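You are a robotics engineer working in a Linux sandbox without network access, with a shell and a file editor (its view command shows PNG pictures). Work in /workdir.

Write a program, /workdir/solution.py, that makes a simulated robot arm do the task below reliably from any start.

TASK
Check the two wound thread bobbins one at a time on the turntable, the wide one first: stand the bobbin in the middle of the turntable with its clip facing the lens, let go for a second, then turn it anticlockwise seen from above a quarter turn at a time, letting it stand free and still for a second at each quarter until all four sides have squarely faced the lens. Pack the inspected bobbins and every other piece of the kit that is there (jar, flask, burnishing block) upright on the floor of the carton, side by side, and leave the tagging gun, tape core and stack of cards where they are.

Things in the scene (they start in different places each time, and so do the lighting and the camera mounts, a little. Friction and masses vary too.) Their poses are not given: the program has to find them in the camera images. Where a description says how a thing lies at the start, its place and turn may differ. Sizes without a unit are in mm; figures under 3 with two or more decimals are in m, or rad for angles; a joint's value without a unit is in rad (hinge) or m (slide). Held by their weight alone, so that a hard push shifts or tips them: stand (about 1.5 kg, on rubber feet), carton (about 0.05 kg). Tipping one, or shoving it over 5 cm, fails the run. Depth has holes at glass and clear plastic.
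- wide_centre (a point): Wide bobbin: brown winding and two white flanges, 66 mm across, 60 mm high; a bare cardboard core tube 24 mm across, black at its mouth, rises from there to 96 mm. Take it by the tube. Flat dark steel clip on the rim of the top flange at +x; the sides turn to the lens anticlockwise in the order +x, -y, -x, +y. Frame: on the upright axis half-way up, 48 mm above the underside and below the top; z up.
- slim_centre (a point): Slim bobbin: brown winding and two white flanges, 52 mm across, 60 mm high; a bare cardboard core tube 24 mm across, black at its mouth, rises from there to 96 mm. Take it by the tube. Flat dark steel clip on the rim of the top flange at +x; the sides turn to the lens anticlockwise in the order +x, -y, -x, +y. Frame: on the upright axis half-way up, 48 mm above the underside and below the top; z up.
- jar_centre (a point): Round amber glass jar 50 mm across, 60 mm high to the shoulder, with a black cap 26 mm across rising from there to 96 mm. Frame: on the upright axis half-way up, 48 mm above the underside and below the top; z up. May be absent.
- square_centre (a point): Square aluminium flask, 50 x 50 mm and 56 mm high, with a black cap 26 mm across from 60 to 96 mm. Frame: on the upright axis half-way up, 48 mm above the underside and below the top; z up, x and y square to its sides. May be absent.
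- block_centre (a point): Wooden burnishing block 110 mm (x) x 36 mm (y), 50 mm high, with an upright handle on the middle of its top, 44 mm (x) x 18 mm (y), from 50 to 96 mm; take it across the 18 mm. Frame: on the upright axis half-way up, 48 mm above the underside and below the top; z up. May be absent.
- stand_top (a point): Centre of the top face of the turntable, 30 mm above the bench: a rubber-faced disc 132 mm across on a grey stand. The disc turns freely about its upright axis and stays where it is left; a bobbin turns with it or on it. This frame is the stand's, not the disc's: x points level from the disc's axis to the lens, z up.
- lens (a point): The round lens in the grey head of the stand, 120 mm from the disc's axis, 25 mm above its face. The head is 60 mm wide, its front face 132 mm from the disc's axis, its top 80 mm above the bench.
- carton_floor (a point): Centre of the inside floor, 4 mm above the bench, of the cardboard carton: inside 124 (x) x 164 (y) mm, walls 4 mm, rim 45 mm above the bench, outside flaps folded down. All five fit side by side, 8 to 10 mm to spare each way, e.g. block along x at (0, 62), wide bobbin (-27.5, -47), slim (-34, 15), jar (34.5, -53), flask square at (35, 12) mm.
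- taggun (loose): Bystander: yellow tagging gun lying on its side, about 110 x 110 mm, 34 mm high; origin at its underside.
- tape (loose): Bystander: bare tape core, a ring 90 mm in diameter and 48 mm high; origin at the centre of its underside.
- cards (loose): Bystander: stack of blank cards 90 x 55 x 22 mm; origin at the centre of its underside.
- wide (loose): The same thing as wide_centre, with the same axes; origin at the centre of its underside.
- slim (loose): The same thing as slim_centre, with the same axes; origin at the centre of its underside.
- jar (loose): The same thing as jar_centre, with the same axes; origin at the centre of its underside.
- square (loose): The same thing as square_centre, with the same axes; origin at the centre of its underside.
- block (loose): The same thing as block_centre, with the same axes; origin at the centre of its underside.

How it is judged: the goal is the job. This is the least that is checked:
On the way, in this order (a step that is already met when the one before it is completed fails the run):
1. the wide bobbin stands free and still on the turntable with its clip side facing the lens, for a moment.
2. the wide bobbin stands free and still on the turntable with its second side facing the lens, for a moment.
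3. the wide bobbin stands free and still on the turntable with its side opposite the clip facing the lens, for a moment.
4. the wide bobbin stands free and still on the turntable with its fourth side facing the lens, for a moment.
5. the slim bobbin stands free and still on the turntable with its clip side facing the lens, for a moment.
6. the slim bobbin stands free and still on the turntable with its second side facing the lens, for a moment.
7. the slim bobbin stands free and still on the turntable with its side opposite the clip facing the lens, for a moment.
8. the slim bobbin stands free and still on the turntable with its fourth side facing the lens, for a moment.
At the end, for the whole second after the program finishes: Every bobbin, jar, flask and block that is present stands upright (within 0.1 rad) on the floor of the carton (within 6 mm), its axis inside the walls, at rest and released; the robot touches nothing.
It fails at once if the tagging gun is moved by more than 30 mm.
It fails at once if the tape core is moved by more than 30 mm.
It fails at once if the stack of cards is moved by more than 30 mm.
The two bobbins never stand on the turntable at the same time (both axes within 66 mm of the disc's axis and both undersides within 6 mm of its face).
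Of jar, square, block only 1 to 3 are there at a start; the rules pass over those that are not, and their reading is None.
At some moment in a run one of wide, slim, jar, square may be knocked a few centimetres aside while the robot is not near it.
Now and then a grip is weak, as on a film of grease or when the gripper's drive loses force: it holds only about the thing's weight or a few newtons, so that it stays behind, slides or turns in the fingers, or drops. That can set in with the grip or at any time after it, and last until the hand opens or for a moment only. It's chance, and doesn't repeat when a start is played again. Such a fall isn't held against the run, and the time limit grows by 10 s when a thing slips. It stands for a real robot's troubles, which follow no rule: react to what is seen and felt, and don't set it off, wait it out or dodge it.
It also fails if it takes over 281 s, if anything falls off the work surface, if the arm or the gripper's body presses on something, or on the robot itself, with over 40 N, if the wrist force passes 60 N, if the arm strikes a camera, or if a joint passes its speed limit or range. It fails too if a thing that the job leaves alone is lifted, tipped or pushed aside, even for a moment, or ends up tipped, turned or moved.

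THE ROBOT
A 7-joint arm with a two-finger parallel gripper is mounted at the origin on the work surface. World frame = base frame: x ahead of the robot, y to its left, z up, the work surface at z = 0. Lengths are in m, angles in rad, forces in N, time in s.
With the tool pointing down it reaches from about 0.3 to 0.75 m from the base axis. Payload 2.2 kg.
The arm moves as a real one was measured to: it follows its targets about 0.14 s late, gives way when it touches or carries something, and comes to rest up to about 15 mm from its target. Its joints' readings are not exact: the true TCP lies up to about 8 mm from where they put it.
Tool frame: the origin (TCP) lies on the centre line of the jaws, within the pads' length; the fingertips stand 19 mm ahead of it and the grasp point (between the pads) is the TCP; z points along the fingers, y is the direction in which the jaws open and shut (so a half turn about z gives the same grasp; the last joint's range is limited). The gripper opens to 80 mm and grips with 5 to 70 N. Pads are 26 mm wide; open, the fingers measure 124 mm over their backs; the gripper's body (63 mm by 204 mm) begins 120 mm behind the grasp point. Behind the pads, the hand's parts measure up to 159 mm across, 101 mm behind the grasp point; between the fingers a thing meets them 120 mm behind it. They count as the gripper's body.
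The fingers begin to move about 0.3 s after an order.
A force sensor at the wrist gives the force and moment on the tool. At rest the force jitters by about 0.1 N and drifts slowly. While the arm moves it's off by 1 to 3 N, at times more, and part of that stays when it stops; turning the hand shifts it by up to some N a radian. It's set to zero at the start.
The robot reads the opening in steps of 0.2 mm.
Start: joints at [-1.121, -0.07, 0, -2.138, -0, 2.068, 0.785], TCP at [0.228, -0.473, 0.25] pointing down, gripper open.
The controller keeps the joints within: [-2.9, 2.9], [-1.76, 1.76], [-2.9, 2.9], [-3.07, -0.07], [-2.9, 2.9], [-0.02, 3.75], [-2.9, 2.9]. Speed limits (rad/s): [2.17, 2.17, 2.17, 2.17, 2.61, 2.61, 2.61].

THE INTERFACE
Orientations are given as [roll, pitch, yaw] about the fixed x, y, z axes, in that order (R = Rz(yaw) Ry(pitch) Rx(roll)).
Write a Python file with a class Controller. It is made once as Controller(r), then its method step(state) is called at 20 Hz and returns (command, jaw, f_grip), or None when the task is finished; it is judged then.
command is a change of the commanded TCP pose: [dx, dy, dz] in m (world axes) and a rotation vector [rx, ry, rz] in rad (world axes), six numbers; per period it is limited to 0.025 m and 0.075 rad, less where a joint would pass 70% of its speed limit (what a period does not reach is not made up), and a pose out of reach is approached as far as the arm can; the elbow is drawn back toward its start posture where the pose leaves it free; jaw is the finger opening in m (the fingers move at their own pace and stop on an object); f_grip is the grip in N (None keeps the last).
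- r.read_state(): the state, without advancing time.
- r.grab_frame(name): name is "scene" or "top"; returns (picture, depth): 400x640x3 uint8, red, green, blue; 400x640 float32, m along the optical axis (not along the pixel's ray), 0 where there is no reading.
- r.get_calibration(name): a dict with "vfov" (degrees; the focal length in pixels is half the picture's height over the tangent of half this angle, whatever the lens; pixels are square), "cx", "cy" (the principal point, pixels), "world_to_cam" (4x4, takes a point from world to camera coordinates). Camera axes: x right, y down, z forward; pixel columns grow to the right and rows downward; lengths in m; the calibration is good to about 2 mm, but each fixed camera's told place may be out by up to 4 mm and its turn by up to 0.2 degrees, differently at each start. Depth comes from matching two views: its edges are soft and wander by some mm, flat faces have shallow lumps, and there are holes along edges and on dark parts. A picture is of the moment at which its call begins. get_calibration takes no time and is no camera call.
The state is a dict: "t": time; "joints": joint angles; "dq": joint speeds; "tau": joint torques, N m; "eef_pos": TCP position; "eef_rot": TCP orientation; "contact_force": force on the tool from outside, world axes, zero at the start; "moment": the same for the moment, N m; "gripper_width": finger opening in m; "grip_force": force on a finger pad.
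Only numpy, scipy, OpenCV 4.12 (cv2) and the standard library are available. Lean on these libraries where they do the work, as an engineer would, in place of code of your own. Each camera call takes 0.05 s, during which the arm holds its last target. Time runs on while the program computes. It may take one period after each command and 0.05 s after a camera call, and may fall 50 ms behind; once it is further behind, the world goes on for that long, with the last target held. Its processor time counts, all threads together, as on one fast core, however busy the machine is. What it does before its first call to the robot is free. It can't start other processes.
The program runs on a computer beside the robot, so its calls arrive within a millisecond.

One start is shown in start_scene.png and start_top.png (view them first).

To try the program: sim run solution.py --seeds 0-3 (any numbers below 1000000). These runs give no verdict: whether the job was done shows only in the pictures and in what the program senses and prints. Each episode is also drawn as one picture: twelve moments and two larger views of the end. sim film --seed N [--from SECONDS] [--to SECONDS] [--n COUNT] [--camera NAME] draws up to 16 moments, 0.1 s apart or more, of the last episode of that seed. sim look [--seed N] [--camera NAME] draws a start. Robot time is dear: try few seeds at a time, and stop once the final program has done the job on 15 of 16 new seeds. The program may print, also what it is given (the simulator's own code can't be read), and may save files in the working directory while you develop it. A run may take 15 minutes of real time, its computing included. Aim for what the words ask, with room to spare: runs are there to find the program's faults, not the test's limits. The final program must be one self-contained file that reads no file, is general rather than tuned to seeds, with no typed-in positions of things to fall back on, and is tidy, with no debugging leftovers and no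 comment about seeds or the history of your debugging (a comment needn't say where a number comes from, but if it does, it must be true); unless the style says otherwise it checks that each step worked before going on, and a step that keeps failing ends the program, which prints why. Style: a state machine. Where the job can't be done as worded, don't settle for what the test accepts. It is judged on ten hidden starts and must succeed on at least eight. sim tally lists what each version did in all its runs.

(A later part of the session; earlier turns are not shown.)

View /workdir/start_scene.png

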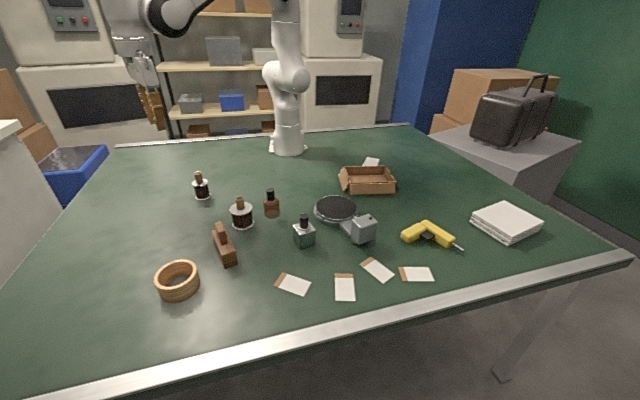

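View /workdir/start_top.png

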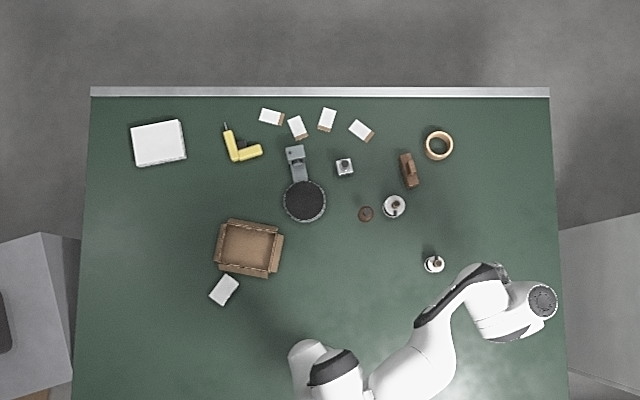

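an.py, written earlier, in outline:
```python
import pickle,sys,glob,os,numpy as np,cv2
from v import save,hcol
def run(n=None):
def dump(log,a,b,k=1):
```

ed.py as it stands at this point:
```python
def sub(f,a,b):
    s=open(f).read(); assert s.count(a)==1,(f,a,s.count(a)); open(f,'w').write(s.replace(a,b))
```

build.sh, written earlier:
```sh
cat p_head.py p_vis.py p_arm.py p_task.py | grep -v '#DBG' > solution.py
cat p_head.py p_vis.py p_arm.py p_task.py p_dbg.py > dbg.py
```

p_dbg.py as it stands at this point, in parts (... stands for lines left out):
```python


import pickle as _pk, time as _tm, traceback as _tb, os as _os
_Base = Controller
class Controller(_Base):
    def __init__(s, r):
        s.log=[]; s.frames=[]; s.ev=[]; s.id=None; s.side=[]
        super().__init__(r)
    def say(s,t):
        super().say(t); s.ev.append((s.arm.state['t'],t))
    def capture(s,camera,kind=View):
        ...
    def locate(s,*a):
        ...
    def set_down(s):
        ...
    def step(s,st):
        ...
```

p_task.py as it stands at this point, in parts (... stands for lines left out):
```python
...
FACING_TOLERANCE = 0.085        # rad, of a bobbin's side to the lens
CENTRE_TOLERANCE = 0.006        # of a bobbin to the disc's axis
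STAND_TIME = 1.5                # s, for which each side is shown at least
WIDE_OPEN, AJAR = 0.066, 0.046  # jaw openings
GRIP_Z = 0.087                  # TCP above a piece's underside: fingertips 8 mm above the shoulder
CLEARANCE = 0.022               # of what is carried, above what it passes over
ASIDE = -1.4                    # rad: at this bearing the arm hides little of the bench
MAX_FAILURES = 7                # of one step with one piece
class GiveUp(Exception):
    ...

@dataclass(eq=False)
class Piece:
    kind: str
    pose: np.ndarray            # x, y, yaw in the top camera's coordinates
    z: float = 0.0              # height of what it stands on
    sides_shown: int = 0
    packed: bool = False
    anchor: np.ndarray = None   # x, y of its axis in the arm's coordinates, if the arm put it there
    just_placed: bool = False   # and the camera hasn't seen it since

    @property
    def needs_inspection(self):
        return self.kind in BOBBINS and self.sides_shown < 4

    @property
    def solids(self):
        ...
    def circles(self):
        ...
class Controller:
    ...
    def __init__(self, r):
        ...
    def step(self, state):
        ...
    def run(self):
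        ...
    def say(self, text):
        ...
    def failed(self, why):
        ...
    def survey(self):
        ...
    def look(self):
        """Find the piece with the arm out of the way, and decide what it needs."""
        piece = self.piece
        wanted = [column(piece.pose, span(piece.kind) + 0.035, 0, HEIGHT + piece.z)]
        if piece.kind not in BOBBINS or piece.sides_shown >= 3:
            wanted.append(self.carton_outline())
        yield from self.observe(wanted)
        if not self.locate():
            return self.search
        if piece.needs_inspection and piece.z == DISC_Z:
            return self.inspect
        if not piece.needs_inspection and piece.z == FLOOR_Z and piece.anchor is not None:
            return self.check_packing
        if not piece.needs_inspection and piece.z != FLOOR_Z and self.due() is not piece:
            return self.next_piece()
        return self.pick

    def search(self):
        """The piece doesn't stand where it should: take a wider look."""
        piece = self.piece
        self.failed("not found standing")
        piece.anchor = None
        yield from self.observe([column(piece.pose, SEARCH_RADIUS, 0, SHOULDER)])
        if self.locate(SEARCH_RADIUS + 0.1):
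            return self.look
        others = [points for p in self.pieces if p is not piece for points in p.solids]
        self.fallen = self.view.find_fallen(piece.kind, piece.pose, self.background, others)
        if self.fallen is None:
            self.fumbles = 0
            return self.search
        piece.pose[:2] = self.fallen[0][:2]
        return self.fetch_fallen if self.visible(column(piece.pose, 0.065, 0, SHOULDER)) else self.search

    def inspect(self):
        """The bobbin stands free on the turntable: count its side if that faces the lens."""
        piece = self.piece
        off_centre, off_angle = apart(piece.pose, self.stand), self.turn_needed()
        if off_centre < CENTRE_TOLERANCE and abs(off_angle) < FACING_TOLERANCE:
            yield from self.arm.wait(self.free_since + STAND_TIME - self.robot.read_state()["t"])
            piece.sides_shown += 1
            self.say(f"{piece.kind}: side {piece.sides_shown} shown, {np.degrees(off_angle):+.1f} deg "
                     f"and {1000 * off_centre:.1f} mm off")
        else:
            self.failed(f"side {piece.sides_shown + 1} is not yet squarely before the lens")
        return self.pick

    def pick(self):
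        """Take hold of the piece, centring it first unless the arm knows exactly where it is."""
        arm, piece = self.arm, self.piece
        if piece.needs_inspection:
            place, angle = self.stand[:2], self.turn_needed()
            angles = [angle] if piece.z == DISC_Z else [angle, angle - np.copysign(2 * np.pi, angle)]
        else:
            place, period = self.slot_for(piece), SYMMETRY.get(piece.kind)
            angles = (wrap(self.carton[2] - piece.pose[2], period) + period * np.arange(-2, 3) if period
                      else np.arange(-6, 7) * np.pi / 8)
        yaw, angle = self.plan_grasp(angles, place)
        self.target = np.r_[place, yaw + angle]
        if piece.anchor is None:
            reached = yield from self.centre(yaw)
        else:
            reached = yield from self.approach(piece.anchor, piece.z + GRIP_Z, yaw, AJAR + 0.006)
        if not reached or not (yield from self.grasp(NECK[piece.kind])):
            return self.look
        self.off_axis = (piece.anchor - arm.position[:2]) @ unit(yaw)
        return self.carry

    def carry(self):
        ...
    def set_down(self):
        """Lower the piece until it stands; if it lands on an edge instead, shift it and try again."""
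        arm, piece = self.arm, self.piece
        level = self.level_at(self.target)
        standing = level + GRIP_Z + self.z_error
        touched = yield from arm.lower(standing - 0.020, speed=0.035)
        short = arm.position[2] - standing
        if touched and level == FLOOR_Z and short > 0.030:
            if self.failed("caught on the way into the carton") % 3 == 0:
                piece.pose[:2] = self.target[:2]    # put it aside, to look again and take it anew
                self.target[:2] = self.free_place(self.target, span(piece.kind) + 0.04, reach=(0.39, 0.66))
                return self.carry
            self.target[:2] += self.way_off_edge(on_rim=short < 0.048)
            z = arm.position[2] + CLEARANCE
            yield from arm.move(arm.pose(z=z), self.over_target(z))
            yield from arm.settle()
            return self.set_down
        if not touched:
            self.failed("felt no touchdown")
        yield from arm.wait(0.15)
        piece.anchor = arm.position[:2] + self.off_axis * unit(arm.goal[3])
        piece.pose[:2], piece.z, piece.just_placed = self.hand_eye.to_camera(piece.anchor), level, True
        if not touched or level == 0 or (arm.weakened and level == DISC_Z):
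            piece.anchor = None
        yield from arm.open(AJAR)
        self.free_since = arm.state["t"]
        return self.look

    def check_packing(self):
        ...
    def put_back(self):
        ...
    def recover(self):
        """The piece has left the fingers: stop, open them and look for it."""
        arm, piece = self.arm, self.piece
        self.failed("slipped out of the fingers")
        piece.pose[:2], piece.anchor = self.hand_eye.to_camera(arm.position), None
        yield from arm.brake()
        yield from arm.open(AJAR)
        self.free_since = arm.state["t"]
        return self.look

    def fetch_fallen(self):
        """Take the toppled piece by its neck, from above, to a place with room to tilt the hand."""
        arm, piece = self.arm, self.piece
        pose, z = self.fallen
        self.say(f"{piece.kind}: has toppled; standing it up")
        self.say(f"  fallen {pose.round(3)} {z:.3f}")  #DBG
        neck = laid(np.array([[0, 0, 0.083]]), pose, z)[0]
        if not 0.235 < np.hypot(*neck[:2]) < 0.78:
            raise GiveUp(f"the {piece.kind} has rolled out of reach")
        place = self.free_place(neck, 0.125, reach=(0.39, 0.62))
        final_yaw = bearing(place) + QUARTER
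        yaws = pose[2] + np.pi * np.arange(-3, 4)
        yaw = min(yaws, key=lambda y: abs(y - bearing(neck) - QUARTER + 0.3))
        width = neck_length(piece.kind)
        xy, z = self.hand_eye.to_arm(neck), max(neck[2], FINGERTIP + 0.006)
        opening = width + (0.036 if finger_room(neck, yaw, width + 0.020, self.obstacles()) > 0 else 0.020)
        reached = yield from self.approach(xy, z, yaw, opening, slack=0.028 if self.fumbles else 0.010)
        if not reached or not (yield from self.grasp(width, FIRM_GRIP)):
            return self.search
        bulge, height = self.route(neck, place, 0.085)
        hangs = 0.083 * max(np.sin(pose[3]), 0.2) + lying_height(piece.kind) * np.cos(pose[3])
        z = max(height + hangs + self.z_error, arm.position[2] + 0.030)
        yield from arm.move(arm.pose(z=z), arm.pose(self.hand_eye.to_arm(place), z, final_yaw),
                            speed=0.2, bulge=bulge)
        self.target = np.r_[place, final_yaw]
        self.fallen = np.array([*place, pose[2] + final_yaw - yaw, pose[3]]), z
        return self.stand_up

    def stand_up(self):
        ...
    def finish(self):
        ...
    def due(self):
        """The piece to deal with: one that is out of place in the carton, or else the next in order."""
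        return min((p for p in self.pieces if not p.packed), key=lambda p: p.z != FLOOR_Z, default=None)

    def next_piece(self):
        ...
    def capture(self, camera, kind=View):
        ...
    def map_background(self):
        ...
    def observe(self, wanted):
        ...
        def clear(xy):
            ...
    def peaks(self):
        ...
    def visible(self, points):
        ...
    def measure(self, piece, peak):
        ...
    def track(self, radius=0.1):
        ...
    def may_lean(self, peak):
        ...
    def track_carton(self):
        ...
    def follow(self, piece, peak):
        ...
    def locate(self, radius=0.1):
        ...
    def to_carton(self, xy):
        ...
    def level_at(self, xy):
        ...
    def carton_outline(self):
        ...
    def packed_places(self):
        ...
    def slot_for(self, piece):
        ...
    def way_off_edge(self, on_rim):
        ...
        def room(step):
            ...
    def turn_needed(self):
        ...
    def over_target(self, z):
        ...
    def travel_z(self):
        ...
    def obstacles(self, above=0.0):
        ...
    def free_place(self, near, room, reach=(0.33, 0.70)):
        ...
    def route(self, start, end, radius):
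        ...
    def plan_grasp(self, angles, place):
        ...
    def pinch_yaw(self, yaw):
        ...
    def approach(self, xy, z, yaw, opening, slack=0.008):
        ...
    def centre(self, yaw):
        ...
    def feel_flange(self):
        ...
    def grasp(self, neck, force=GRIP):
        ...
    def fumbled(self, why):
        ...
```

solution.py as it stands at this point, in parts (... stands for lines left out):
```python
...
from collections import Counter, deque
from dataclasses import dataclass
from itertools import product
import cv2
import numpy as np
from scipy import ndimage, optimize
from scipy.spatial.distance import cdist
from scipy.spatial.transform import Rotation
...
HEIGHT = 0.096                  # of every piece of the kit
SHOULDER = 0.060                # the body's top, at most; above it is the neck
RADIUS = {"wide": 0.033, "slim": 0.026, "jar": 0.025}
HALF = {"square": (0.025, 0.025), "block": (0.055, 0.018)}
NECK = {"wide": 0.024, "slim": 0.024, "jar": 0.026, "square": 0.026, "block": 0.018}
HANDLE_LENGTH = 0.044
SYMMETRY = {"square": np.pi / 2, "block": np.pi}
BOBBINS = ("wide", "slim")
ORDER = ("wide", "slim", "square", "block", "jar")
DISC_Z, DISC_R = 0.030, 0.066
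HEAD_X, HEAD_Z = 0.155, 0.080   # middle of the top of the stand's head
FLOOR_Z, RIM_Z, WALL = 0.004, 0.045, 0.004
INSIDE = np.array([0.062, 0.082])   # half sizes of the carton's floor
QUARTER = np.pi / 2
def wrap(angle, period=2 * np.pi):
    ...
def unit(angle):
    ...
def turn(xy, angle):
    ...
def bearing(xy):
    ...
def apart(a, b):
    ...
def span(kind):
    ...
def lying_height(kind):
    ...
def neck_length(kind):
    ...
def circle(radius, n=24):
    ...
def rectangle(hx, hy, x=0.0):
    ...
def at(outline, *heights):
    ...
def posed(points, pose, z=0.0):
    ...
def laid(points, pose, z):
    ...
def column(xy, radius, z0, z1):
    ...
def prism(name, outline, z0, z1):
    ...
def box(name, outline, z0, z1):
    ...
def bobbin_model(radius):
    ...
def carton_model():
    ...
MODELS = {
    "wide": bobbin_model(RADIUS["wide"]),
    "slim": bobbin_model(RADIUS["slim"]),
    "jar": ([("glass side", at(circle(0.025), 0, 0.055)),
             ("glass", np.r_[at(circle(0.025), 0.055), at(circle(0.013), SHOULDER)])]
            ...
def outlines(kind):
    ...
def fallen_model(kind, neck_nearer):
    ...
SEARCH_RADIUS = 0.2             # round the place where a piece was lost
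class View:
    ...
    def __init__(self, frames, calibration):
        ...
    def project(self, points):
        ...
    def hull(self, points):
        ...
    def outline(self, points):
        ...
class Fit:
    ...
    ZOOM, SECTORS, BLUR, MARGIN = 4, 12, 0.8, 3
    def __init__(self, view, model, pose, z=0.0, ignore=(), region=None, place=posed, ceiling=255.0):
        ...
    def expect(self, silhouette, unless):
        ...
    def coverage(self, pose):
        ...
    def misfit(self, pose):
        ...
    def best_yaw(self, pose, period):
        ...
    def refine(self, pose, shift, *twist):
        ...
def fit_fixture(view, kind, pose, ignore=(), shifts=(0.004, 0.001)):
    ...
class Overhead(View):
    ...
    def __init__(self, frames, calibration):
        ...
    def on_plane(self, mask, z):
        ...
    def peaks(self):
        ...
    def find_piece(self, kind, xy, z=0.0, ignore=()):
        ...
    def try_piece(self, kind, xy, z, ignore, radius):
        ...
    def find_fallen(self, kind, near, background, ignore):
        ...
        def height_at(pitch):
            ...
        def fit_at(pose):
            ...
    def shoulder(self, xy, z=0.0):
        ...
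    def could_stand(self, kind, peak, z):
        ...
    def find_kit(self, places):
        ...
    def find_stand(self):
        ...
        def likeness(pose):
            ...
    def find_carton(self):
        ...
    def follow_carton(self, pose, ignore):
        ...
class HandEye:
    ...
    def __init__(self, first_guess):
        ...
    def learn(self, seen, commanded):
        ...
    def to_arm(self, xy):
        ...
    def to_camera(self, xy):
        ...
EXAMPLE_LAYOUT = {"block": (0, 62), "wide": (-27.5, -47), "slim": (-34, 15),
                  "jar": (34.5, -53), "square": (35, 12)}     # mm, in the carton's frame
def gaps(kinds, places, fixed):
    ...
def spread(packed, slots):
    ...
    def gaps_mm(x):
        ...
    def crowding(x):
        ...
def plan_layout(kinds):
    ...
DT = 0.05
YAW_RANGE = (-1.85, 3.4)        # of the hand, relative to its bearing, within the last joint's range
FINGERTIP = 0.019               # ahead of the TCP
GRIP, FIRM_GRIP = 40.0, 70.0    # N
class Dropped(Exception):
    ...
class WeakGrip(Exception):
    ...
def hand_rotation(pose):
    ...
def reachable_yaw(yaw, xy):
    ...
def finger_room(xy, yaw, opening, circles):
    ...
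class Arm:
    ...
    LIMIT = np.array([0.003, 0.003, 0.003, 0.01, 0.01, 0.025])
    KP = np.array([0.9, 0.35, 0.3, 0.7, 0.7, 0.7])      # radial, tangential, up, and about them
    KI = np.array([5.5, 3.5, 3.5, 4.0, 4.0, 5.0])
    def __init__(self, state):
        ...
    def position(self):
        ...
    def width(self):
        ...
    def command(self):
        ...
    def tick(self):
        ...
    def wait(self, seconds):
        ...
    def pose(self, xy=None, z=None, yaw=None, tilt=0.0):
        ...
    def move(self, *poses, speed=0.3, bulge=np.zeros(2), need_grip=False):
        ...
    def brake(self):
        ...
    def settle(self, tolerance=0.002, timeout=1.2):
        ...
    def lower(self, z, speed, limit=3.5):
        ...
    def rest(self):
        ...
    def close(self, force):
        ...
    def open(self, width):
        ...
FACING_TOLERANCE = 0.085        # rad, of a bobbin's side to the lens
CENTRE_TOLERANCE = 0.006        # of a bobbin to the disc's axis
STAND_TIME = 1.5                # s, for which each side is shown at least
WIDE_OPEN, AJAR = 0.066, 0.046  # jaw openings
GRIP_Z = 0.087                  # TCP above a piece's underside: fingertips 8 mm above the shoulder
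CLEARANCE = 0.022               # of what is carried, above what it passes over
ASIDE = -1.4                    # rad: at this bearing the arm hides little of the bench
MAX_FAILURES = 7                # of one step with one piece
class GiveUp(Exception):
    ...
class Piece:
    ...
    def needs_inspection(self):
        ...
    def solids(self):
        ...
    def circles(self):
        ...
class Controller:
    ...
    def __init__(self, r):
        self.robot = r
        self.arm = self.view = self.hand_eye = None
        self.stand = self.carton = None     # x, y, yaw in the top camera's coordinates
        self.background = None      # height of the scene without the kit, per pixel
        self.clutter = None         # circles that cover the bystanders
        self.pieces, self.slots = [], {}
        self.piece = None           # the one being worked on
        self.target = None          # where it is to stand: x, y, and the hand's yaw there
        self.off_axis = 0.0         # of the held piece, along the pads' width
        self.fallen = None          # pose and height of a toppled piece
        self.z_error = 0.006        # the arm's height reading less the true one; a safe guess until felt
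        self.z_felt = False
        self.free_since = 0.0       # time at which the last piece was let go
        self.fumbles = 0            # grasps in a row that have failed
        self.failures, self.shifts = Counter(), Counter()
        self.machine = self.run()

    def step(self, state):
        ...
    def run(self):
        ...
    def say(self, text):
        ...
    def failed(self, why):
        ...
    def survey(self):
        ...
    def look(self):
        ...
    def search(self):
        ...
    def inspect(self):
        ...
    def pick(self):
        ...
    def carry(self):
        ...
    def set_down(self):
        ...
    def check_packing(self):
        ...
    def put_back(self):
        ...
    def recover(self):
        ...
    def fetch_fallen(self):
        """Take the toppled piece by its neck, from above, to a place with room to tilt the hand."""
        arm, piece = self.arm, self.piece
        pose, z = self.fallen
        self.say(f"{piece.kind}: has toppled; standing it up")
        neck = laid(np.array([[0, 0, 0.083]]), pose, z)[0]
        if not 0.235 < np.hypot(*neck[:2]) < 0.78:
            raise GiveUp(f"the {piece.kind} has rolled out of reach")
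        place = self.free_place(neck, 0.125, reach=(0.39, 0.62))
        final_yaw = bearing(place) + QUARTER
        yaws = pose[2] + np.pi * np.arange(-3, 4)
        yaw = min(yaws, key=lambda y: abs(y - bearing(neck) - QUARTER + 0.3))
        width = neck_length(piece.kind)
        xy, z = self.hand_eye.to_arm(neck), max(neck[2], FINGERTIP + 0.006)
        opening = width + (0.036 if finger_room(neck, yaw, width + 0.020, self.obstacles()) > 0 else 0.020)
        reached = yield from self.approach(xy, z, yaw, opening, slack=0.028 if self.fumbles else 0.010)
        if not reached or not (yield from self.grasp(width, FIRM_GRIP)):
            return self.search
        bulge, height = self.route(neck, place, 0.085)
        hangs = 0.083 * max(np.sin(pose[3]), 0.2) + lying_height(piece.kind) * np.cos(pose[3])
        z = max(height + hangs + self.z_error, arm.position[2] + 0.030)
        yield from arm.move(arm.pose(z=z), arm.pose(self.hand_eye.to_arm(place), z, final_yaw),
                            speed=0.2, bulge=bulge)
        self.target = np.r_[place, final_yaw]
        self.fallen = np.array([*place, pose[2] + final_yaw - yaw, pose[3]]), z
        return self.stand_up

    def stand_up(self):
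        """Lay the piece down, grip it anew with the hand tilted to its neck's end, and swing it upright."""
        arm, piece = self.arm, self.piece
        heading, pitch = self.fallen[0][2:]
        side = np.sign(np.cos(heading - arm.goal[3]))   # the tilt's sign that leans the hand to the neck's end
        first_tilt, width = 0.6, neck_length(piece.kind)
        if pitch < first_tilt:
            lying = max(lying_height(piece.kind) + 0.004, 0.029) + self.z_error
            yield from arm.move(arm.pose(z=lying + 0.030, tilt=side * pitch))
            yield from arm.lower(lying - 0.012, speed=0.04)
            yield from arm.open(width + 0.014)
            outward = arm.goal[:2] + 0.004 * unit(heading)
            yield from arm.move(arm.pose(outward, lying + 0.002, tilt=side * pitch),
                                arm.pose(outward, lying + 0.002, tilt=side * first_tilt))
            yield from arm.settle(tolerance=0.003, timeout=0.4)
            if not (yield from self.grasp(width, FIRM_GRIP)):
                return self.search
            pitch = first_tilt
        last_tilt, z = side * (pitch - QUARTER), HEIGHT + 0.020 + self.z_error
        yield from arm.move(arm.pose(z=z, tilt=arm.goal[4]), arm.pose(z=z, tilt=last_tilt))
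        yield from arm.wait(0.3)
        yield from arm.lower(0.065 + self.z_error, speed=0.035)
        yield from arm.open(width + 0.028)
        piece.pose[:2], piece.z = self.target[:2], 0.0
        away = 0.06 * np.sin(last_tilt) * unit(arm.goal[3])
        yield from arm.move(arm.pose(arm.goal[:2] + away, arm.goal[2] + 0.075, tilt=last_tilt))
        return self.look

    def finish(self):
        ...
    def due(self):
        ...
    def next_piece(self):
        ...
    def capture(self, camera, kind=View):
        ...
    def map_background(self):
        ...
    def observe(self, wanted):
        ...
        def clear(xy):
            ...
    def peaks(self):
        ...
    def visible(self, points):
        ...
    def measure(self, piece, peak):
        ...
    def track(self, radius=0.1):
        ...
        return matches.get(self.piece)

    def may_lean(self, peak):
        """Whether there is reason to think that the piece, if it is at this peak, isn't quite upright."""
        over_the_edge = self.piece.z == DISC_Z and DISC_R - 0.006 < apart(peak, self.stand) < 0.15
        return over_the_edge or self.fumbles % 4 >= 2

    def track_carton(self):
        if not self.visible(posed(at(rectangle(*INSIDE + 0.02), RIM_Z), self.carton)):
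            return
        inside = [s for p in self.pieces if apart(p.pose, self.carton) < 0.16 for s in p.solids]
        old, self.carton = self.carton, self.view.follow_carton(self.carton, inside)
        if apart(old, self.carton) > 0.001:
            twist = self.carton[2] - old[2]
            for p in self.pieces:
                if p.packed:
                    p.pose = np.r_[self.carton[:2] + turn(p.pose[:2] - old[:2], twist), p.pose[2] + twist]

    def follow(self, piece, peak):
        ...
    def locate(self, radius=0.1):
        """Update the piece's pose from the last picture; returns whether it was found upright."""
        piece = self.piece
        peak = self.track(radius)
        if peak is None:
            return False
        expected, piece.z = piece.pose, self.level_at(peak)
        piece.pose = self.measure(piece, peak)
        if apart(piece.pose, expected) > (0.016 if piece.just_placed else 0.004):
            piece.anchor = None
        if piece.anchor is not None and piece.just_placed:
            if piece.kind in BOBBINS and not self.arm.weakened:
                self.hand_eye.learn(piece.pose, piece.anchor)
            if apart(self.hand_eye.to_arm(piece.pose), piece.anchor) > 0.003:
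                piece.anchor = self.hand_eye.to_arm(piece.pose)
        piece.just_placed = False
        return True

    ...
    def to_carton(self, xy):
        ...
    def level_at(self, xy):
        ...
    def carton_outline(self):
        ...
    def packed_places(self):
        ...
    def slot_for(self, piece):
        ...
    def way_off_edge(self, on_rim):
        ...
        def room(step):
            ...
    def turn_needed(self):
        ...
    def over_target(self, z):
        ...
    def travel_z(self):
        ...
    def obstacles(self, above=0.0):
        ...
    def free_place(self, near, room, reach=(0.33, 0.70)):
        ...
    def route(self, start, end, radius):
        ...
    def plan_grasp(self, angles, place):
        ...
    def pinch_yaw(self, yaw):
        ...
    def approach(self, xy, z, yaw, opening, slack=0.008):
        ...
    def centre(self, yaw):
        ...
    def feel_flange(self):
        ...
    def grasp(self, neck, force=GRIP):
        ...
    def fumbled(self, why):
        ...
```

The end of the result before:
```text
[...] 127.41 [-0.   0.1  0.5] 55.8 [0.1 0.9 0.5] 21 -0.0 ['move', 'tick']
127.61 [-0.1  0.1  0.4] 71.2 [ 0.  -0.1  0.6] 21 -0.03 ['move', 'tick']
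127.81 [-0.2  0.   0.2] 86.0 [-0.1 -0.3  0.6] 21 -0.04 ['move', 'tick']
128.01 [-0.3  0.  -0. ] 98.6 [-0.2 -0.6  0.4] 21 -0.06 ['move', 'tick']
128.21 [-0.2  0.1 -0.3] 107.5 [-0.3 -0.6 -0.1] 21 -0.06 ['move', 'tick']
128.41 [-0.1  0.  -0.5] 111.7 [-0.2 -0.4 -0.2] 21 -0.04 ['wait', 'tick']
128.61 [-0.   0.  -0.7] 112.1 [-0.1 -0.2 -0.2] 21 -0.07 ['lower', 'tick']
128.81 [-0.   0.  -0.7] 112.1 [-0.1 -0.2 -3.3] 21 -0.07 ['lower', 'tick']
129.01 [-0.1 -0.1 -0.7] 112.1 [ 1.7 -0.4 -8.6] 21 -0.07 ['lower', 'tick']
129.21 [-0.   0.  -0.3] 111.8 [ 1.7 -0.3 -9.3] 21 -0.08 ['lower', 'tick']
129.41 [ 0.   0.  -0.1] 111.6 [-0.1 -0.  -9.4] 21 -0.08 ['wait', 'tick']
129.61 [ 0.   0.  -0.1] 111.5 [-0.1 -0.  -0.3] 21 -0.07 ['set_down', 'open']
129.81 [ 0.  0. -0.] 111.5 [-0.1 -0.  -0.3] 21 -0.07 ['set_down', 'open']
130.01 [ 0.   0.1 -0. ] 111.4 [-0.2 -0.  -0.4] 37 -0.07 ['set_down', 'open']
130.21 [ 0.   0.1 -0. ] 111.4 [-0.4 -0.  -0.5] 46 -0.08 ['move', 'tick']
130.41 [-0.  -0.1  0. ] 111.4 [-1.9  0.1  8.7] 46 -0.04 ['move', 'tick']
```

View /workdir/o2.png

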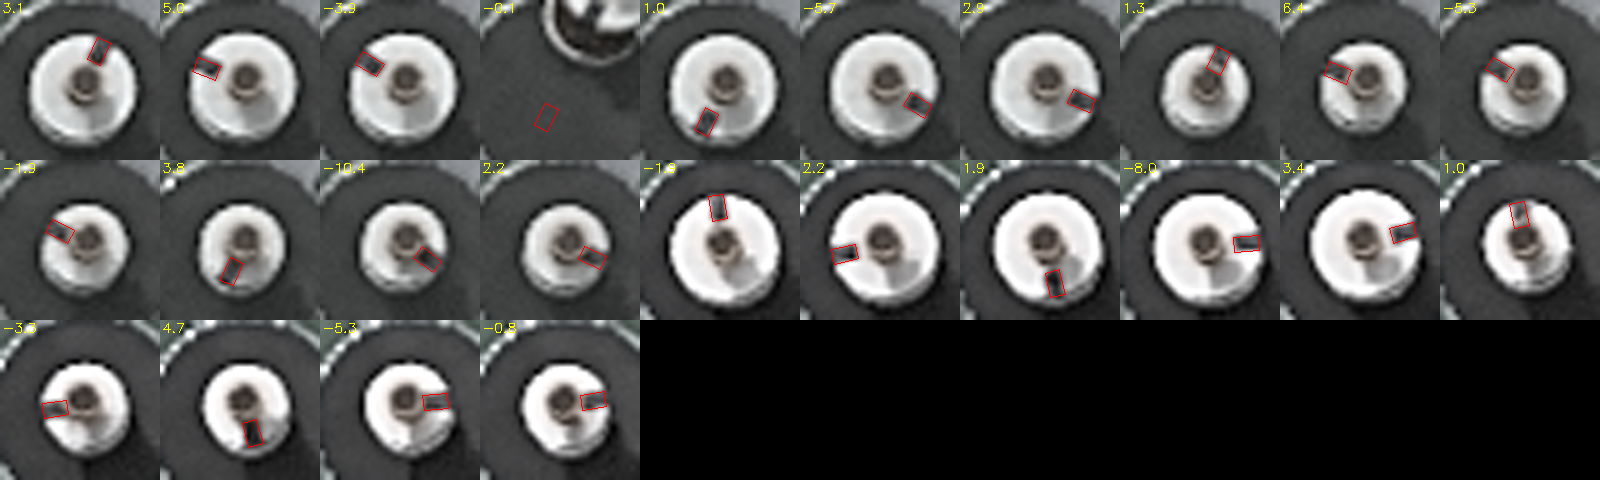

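```bash
cd /workdir; cat > t11.py <<'E'
from an import *
import solution as S
from solution import *
def variants(V,k,p,z):
    out=[]
    top=float(np.percentile(V.rgb[V.shoulder(p,z)],70))
    out.append(V.find_piece(k,p,z)[2])
    for c in (.65,.8,1.2):
        F=Fit(V,MODELS[k],p,z,ceiling=c*top); q=F.refine(p,.001,.06)[0]; a=q[2]+np.linspace(-.2,.2,21); m=[F.misfit(np.r_[q[:2],x]) for x in a]; co=np.polyfit(a-q[2],m,2); out.append(q[2]-co[1]/2/co[0])
    return np.array(out)
D=[]
for n in sys.argv[1:]:
    log,fr,ev=run(n); T=np.array([l[0]['t'] for l in log]); prev=None
    for t,e in ev:
        if not isinstance(e,tuple): continue
        q=[q for q in e[5] if q[0]==e[2]][0]
        if e[2] not in BOBBINS: continue
        f=fr[e[1]]; V=Overhead([f[2:4]],f[4])
        if min(apart(p,q[1]) for p in V.peaks())>.02 or q[2]!=.03: prev=None; continue
        y=variants(V,e[2],q[1],q[2])
        if prev and prev[1]==e[2]:
            idx=[i for i in range(len(log)) if prev[0]<T[i]<t and log[i][5] and log[i][4][0]!='pick']
            if idx and min(log[i][0]['grip_force'] for i in idx)>30: D.append(np.degrees(wrap(y-prev[2]-log[idx[-1]][0]['eef_rot'][2]+log[idx[0]][0]['eef_rot'][2])))
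        prev=(t,e[2],y)
D=np.array(D); print(sys.argv[1:],len(D),np.sqrt((D**2).mean(0)).round(1),abs(D).max(0).round(1))
E
export OMP_NUM_THREADS=1; python3 t11.py 30232 & python3 t11.py 30247 30166 & python3 t11.py 28304 28418 & python3 t11.py 28280 28310; wait
```

```text
['30232'] 10 [4.3 4.2 5.  5.6] [10.7 10.6 12.9 14. ]
['28280', '28310'] 12 [1.6 1.4 1.5 2.5] [2.8 2.7 2.8 4.3]
['30247', '30166'] 14 [3.7 3.1 3.6 4.7] [10.2  6.6  7.  10.9]
['28304', '28418'] 16 [1.9 1.7 2.9 4.3] [ 3.8  3.5  7.  10.1]
```

```bash
cd /workdir; python3 - <<'E'
from ed import sub
sub('p_task.py','''        if piece.anchor is not None and piece.just_placed:
''','''        surprise = wrap(piece.pose[2] - expected[2])
        if piece.kind in BOBBINS and piece.anchor is not None and abs(surprise) < 0.2:
            piece.pose[2] -= surprise / 2   # the clip is three pixels wide: trust the hand's turn as much
        if piece.anchor is not None and piece.just_placed:
''')
sub('p_task.py','''        self.fallen = np.array([*place, pose[2] + final_yaw - yaw, pose[3]]), z
''','''        pose[2] += final_yaw - yaw
''')
sub('p_task.py','''        heading, pitch = self.fallen[0][2:]
''','''        (_, _, heading, pitch), _ = self.fallen
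''')
sub('p_task.py','< 0.78:','< 0.79:')
sub('p_task.py','''        self.fallen = None          # pose and height of a toppled piece''','''        self.fallen = None          # (x, y, heading, pitch) and height of a toppled piece''')
sub('p_task.py','''        self.failures, self.shifts = Counter(), Counter()
''','''        self.failures = Counter()   # by reason
        self.shifts = Counter()     # times that each piece has been moved up in the carton
''')
sub('p_task.py','''    def track_carton(self):
''','''    def track_carton(self):
        """Update the carton's pose, if it is in view; what is packed moves with it."""
''')
sub('p_task.py','''        self.fumbles = 0            # grasps in a row that have failed''','''        self.fumbles = 0            # grasps in a row that have failed; every two switch the way of taking it''')
E
sh build.sh; grep -n -i -E 'seed|dbg|debug|pickle|open\(' solution.py | grep -v 'arm.open\|def open'; python3 -c "import solution"; md5sum solution.py; time sim run solution.py --seeds 200-207 > f1.txt; grep -v 'shown' f1.txt; grep shown f1.txt | awk '{a=$7<0?-$7:$7; if(a>m)m=a; if($10>d)d=$10} END{print NR,m,d}'
```

```text
c930f10544c8db283932b0d0dba05fe6  solution.py
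seed 200: ran (130.39 s, 2.49 s of it while the program computed)
  peaks (forces smoothed over 0.04 s; joint_speed as a share of its limit): {'wrist_N': 12.94, 'joint_speed': 0.62}
  printed:
       1.1 s  found wide, slim, jar
      57.1 s  wide: packed
     111.4 s  slim: packed
     128.5 s  jar: packed
     128.8 s  done
seed 201: ran (197.13 s, 4.08 s of it while the program computed)
  peaks (forces smoothed over 0.04 s; joint_speed as a share of its limit): {'wrist_N': 12.86, 'joint_speed': 0.63}
  printed:
       1.1 s  found wide, slim, square, block, jar
      18.8 s  jar: has been moved by 40 mm
      35.9 s  wide: side 3 is not yet squarely before the lens
      66.8 s  wide: moving it up to make room
      74.1 s  wide: packed
     129.4 s  slim: packed
     148.8 s  square: packed
     155.8 s  block: the grip weakened
     175.6 s  block: packed
     195.2 s  jar: packed
     195.5 s  done
seed 202: ran (245.1 s, 4.15 s of it while the program computed)
  peaks (forces smoothed over 0.04 s; joint_speed as a share of its limit): {'wrist_N': 13.84, 'joint_speed': 0.7}
  printed:
       1.1 s  found wide, slim, square, jar
      36.9 s  wide: not found standing
      38.2 s  wide: has toppled; standing it up
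      61.9 s  wide: the grip weakened
     100.3 s  wide: packed
     140.9 s  slim: the wide is no longer where it was packed
     152.4 s  slim: packed
     167.9 s  wide: packed
     202.5 s  slim: has been moved by 3 mm
     202.9 s  square: moving it up to make room
     211.1 s  square: moving it up to make room
     218.2 s  square: caught on the way into the carton
     219.6 s  square: caught on the way into the carton
     225.3 s  square: packed
     243.2 s  jar: packed
     243.5 s  done
seed 203: ran (151.85 s, 3.05 s of it while the program computed)
  peaks (forces smoothed over 0.04 s; joint_speed as a share of its limit): {'wrist_N': 13.62, 'joint_speed': 0.58}
  printed:
       1.1 s  found wide, slim, block, jar
      20.9 s  jar: has been moved by 39 mm
      56.6 s  wide: packed
     110.1 s  slim: packed
     130.9 s  block: packed
     149.9 s  jar: packed
     150.2 s  done
seed 204: ran (200.17 s, 3.27 s of it while the program computed)
  peaks (forces smoothed over 0.04 s; joint_speed as a share of its limit): {'wrist_N': 14.04, 'joint_speed': 0.62}
  printed:
       1.1 s  found wide, slim, block, jar
      29.3 s  wide: not found standing
      30.3 s  wide: has toppled; standing it up
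      93.2 s  wide: packed
     103.2 s  slim: the grip weakened
     159.4 s  slim: packed
     179.7 s  block: packed
     198.3 s  jar: packed
     198.6 s  done
seed 205: ran (54.87 s, 2.47 s of it while the program computed)
  peaks (forces smoothed over 0.04 s; joint_speed as a share of its limit): {'wrist_N': 8.74, 'joint_speed': 0.54}
  printed:
       1.1 s  found wide, slim, square, block
      19.1 s  wide: not found standing
      20.1 s  wide: has toppled; standing it up
      24.7 s  wide: a finger came down on something
      24.7 s  wide: not found standing
      26.4 s  wide: has toppled; standing it up
      31.2 s  wide: a finger came down on something
      31.2 s  wide: not found standing
      32.9 s  wide: has toppled; standing it up
      36.7 s  wide: a finger came down on something
      36.7 s  wide: not found standing
      38.4 s  wide: has toppled; standing it up
      42.3 s  wide: a finger came down on something
      42.3 s  wide: not found standing
      43.9 s  wide: has toppled; standing it up
      47.9 s  wide: a finger came down on something
      47.9 s  wide: not found standing
      49.5 s  slim: has been moved by 11 mm
      49.5 s  wide: has toppled; standing it up
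      53.6 s  wide: a finger came down on something
      53.6 s  wide: not found standing
      53.6 s  giving up: wide: not found standing (7 times)
seed 206: ran (176.46 s, 3.76 s of it while the program computed)
  peaks (forces smoothed over 0.04 s; joint_speed as a share of its limit): {'wrist_N': 10.83, 'joint_speed': 0.69}
  printed:
       1.1 s  found wide, slim, square, block, jar
      55.5 s  wide: moving it up to make room
      63.2 s  jar: has been moved by 64 mm
      63.5 s  wide: packed
     114.3 s  slim: packed
     133.7 s  square: packed
     155.1 s  block: packed
     174.5 s  jar: packed
     174.9 s  done
seed 207: ran (158.23 s, 3.28 s of it while the program computed)
  peaks (forces smoothed over 0.04 s; joint_speed as a share of its limit): {'wrist_N': 11.1, 'joint_speed': 0.66}
  printed:
       1.1 s  found wide, slim, square, block
      53.7 s  slim: has been moved by 54 mm
      54.0 s  wide: packed
      62.7 s  slim: the grip weakened
     118.6 s  slim: packed
     137.4 s  square: packed
     156.3 s  block: packed
     156.6 s  done
seed 200 drawn, picture: /workdir/pics/film_69_200.png
seed 201 drawn, picture: /workdir/pics/film_69_201.png
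seed 202 drawn, picture: /workdir/pics/film_69_202.png
seed 203 drawn, picture: /workdir/pics/film_69_203.png
seed 204 drawn, picture: /workdir/pics/film_69_204.png
seed 205 drawn, picture: /workdir/pics/film_69_205.png
seed 206 drawn, picture: /workdir/pics/film_69_206.png
seed 207 drawn, picture: /workdir/pics/film_69_207.png
8 run
56 +2.8 5.2

real	16m46.910s
user	0m0.066s
sys	0m0.024s
```

View /workdir/pics/film_69_205.png

View /workdir/pics/film_69_202.png

```bash
cd /workdir; sed 's/^_Base = Controller/_Base = Controller\nController.tmax=34/' dbg.py > d34.py; sim run d34.py --seeds 205 | cut -c1-160; sim film --seed 202 --from 138 --to 226 --n 16 --camera top
```

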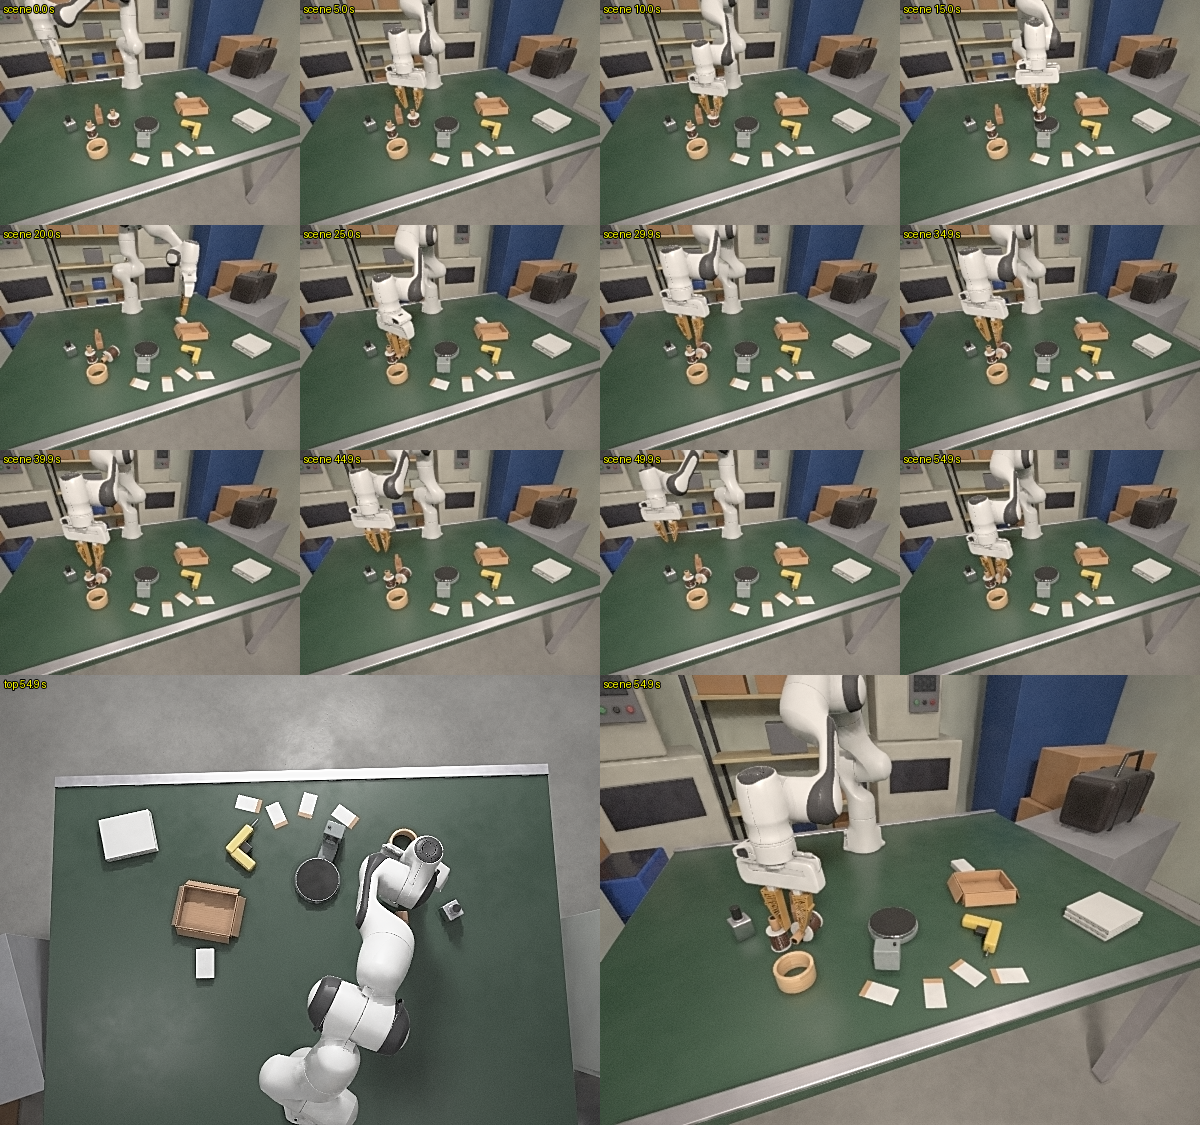

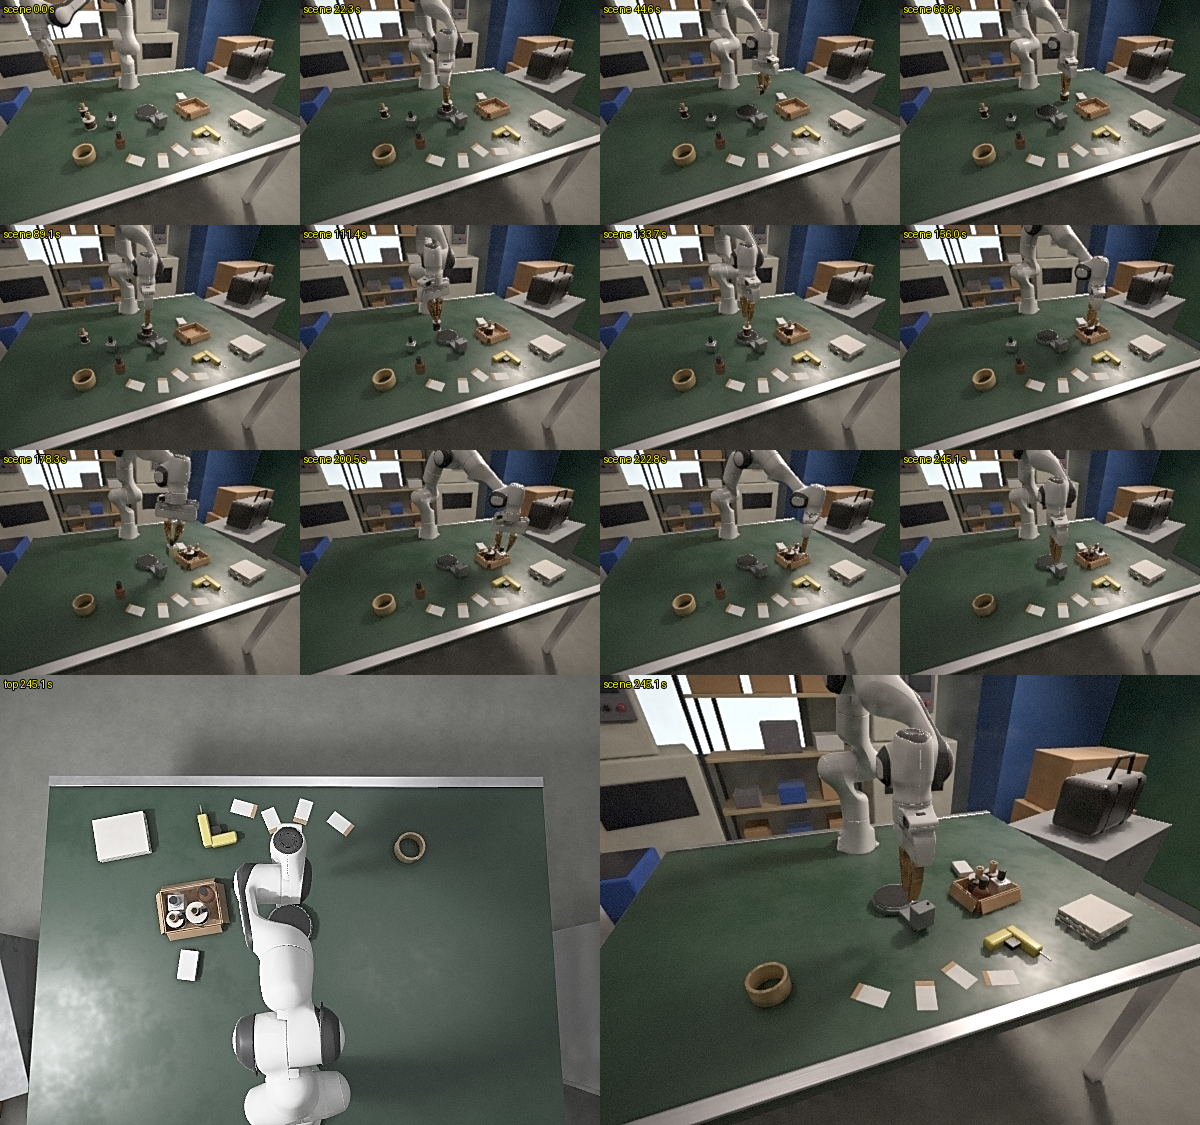

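```text
seed 205: ran (35.35 s, 1.5 s of it while the program computed)
  peaks (forces smoothed over 0.04 s; joint_speed as a share of its limit): {'wrist_N': 9.13, 'joint_speed': 0.53}
  printed:
       1.1 s  found wide, slim, square, block
       9.7 s    z_error 3.7
      19.1 s    loc wide False z0.03 d [0. 0.] 0.0deg off [-4.2 -1.2] tg [ 0.3 -1.2] oa 1.2 yaw 0.16 dz 2.0
      19.1 s  wide: not found standing
      20.0 s    loc wide False z0.03 d [0. 0.] 0.0deg
      20.0 s  wide: has toppled; standing it up
      20.0 s    fallen [ 0.594 -0.215  5.439  0.   ] 0.033
      26.2 s  wide: the fingers did not close on its neck
      26.2 s    width 0.0005
      27.1 s  wide: not found standing
      28.9 s    loc wide False z0.03 d [0. 0.] 0.0deg
      28.9 s  wide: has toppled; standing it up
      28.9 s    fallen [ 0.529 -0.273  5.743  0.   ] 0.033
    TIMEOUT
    /workdir/data/run_31495_32198.pkl guess [-4.2 -1.2]
seed 205 drawn, picture: /workdir/pics/film_70_205.png
1 run
picture: /workdir/pics/part_3_202.png
```

```bash
cd /workdir; python3 - <<'E'
from ed import sub
s=open('p_task.py').read()
a=s.index('    def search('); b=s.index('    def inspect(')
s=s[:a]+'''    def search(self):
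        """The piece doesn't stand where it should: look wider, and watch it until it lies still."""
        piece = self.piece
        self.failed("not found standing")
        piece.anchor = None
        for radius in (SEARCH_RADIUS, *[0.12] * 7):
            yield from self.observe([column(piece.pose, radius, 0, SHOULDER)])
            if self.locate(SEARCH_RADIUS + 0.1):
                return self.look
            others = [points for p in self.pieces if p is not piece for points in p.solids]
            self.fallen = self.view.find_fallen(piece.kind, piece.pose, self.background, others)
            if self.fallen is None:
                self.fumbles = 0
                break
            rolled = apart(piece.pose, self.fallen[0])
            piece.pose[:2] = self.fallen[0][:2]
            if rolled < 0.003 and self.visible(column(piece.pose, 0.065, 0, SHOULDER)):
                return self.fetch_fallen
        return self.search

'''+s[b:]
open('p_task.py','w').write(s)
sub('p_task.py','''    packed: bool = False
''','''    packed: bool = False
    in_the_way: bool = False    # of a toppled piece, and to be put aside
''')
sub('p_task.py','''        if not piece.needs_inspection and piece.z != FLOOR_Z and self.due() is not piece:
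            return self.next_piece()
        return self.pick
''','''        return self.pick if piece.z == FLOOR_Z or self.due() is piece else self.next_piece()
''')
sub('p_task.py','''before the lens")
        return self.pick
''','''before the lens")
        return self.pick if piece.needs_inspection or self.due() is piece else self.next_piece()
''')
sub('p_task.py','''        if piece.needs_inspection:
            place, angle''','''        if piece.in_the_way:
            place, angles = self.free_place(piece.pose, span(piece.kind) + 0.08, reach=(0.39, 0.66)), [0.0, 0.8, -0.8]
        elif piece.needs_inspection:
            place, angle''')
sub('p_task.py','''        yield from arm.open(AJAR)
        self.free_since = arm.state["t"]
        return self.look

    def check_packing''','''        piece.in_the_way = False
        yield from arm.open(AJAR)
        self.free_since = arm.state["t"]
        return self.look

    def check_packing''')
sub('p_task.py','''        xy, z = self.hand_eye.to_arm(neck), max''','''        for other in self.pieces:
            room = finger_room(neck, yaw, width + 0.020, np.array(other.circles))
            if other is not piece and not piece.in_the_way and room < (0.008 if self.fumbles else 0.0):
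                self.failed(f"the {other.kind} is in the way")
                other.in_the_way, other.packed, other.anchor, self.fumbles = True, False, None, 0
                return self.next_piece()
        xy, z = self.hand_eye.to_arm(neck), max''')
sub('p_task.py','''        """The piece to deal with: one that is out of place in the carton, or else the next in order."""
        return min((p for p in self.pieces if not p.packed), key=lambda p: p.z != FLOOR_Z, default=None)
''','''        """The piece to deal with: one in the way, one out of place in the carton, or the next in order."""
        unpacked = [p for p in self.pieces if not p.packed]
        return min(unpacked, key=lambda p: (not p.in_the_way, p.z != FLOOR_Z), default=None)
''')
E
sh build.sh; (sim run dbg.py --seeds 202 > r1.txt 2>&1 & sleep 3; sim run dbg.py --seeds 205 > r2.txt 2>&1; wait); cat r1.txt r2.txt | grep -v 'loc .* z0.03 d\|shown' | cut -c1-160
```

View /workdir/pics/part_3_202.png

```text
seed 202: ran (197.77 s, 3.82 s of it while the program computed)
  peaks (forces smoothed over 0.04 s; joint_speed as a share of its limit): {'wrist_N': 14.09, 'joint_speed': 0.69}
  printed:
       1.1 s  found wide, slim, square, jar
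      10.0 s    z_error 4.1
      36.7 s  wide: not found standing
      38.9 s  wide: has toppled; standing it up
      38.9 s    fallen [0.418 0.17  1.856 0.   ] 0.033
      57.0 s    loc wide True z0.0 d [-7.1  8.9] 12.9deg
      89.2 s    loc wide True z0.004 d [ 0.6 -1.6] 0.5deg off [0.5 4.3] tg [ 0.7 -1.3] oa -0.8 yaw 1.30 dz -1.7 carton [513.5 323.  170.4]
      89.4 s    gap 5.4 of 6.1
      89.4 s  wide: packed
     141.7 s    loc slim True z0.004 d [ 0.9 -1.9] 0.4deg off [-0.3  5.3] tg [ 1.1 -1.9] oa 1.2 yaw 2.50 dz -1.5 carton [513.6 323.  170.9]
     142.0 s    gap 5.4 of 5.4
     142.0 s  slim: packed
     160.2 s    loc square True z0.004 d [11.8 11.4] 3.9deg off [-11.6  -7.6] tg [12.6 11.5] oa -0.7 yaw 0.71 dz 1.8 carton [513.6 323.  170.6]
     176.7 s    loc square True z0.004 d [-6.5  1.9] -3.0deg off [6.6 2. ] tg [-5.2  1.3] oa 0.1 yaw -0.72 dz 0.5 carton [514.5 325.4 171.1]
     177.1 s    gap 4.5 of 5.4
     177.1 s  square: packed
     195.1 s    loc jar True z0.004 d [0. 0.] 0.0deg off [0.4 3.5] tg [ 0.6 -0.1] oa 0.6 yaw -1.25 dz -1.8 carton [514.5 325.4 171.1]
     195.5 s  jar: packed
     195.9 s  done
    /workdir/data/run_34805_1973.pkl guess [ 2.1 -0.2]
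seed 202 drawn, picture: /workdir/pics/film_71_202.png
1 run
seed 205: ran (247.21 s, 4.81 s of it while the program computed)
  peaks (forces smoothed over 0.04 s; joint_speed as a share of its limit): {'wrist_N': 10.01, 'joint_speed': 0.69}
  printed:
       1.1 s  found wide, slim, square, block
       9.3 s    z_error 3.7
      18.7 s  wide: not found standing
      20.8 s  wide: has toppled; standing it up
      20.8 s    fallen [ 0.53  -0.273  5.741  0.   ] 0.033
      20.8 s  wide: the slim is in the way
      29.4 s  slim: the grip weakened
      30.9 s    loc slim True z0.0 d [-6.1  2. ] -0.6deg
      50.9 s    loc slim True z0.0 d [-4.3  0.8] 0.6deg
      51.5 s  wide: not found standing
      53.0 s  wide: has toppled; standing it up
      53.0 s    fallen [ 0.564 -0.227  5.61   0.   ] 0.033
      74.8 s    loc wide True z0.0 d [-6.9 11.9] 5.6deg
     125.3 s    loc wide True z0.004 d [0.2 0. ] 0.0deg off [ 0.2 -1.2] tg [ 0.5 -0.3] oa 1.2 yaw 2.50 dz -2.5 carton [ 495.   302.2 -203.8]
     125.5 s    gap 2.7 of 3.6
     125.5 s  wide: moving it up to make room
     133.1 s    loc wide True z0.004 d [ 2.  -0.2] -1.1deg off [-0.8 -1. ] tg [2.2 0.1] oa 0.4 yaw 1.75 dz -1.7 carton [ 495.1  302.2 -203.2]
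     133.4 s    gap 3.4 of 3.6
     133.4 s  wide: packed
     188.6 s    loc slim True z0.004 d [0.7 0.4] 1.0deg off [-0.5 -1.5] tg [ 1.3 -0. ] oa 1.0 yaw 2.50 dz -2.3 carton [ 495.3  302.2 -203.5]
     188.8 s    gap 3.4 of 3.4
     188.8 s  slim: packed
     210.0 s    loc square True z0.004 d [-1.1 -1.4] -1.0deg off [1.4 0.1] tg [-0.8 -1.7] oa 0.1 yaw -0.75 dz -0.3 carton [ 495.5  302.3 -203.8]
     210.3 s    gap 3.4 of 3.4
     210.3 s  square: packed
     229.9 s    loc block True z0.004 d [0. 0.] 0.0deg off [ 0.1 -1.4] tg [0.4 0.1] oa 1.1 yaw -0.20 dz 1.3 carton [ 495.5  302.3 -203.8]
     230.3 s  block: packed
     230.6 s  square: has been moved by 11 mm
     230.6 s  the square is no longer where it was packed
     231.2 s    loc square True z0.004 d [-3.5 -9.4] -2.0deg carton [ 495.5  302.4 -203.6]
     244.8 s    loc square True z0.004 d [-0.5 -0.4] -1.1deg off [ 0.8 -0.9] tg [ 0.1 -0. ] oa 1.2 yaw 2.52 dz -2.3 carton [ 495.6  302.4 -203.4]
     245.1 s  square: packed
     245.5 s  done
    /workdir/data/run_34955_1980.pkl guess [-3.6 -1.3]
seed 205 drawn, picture: /workdir/pics/film_72_205.png
1 run
```

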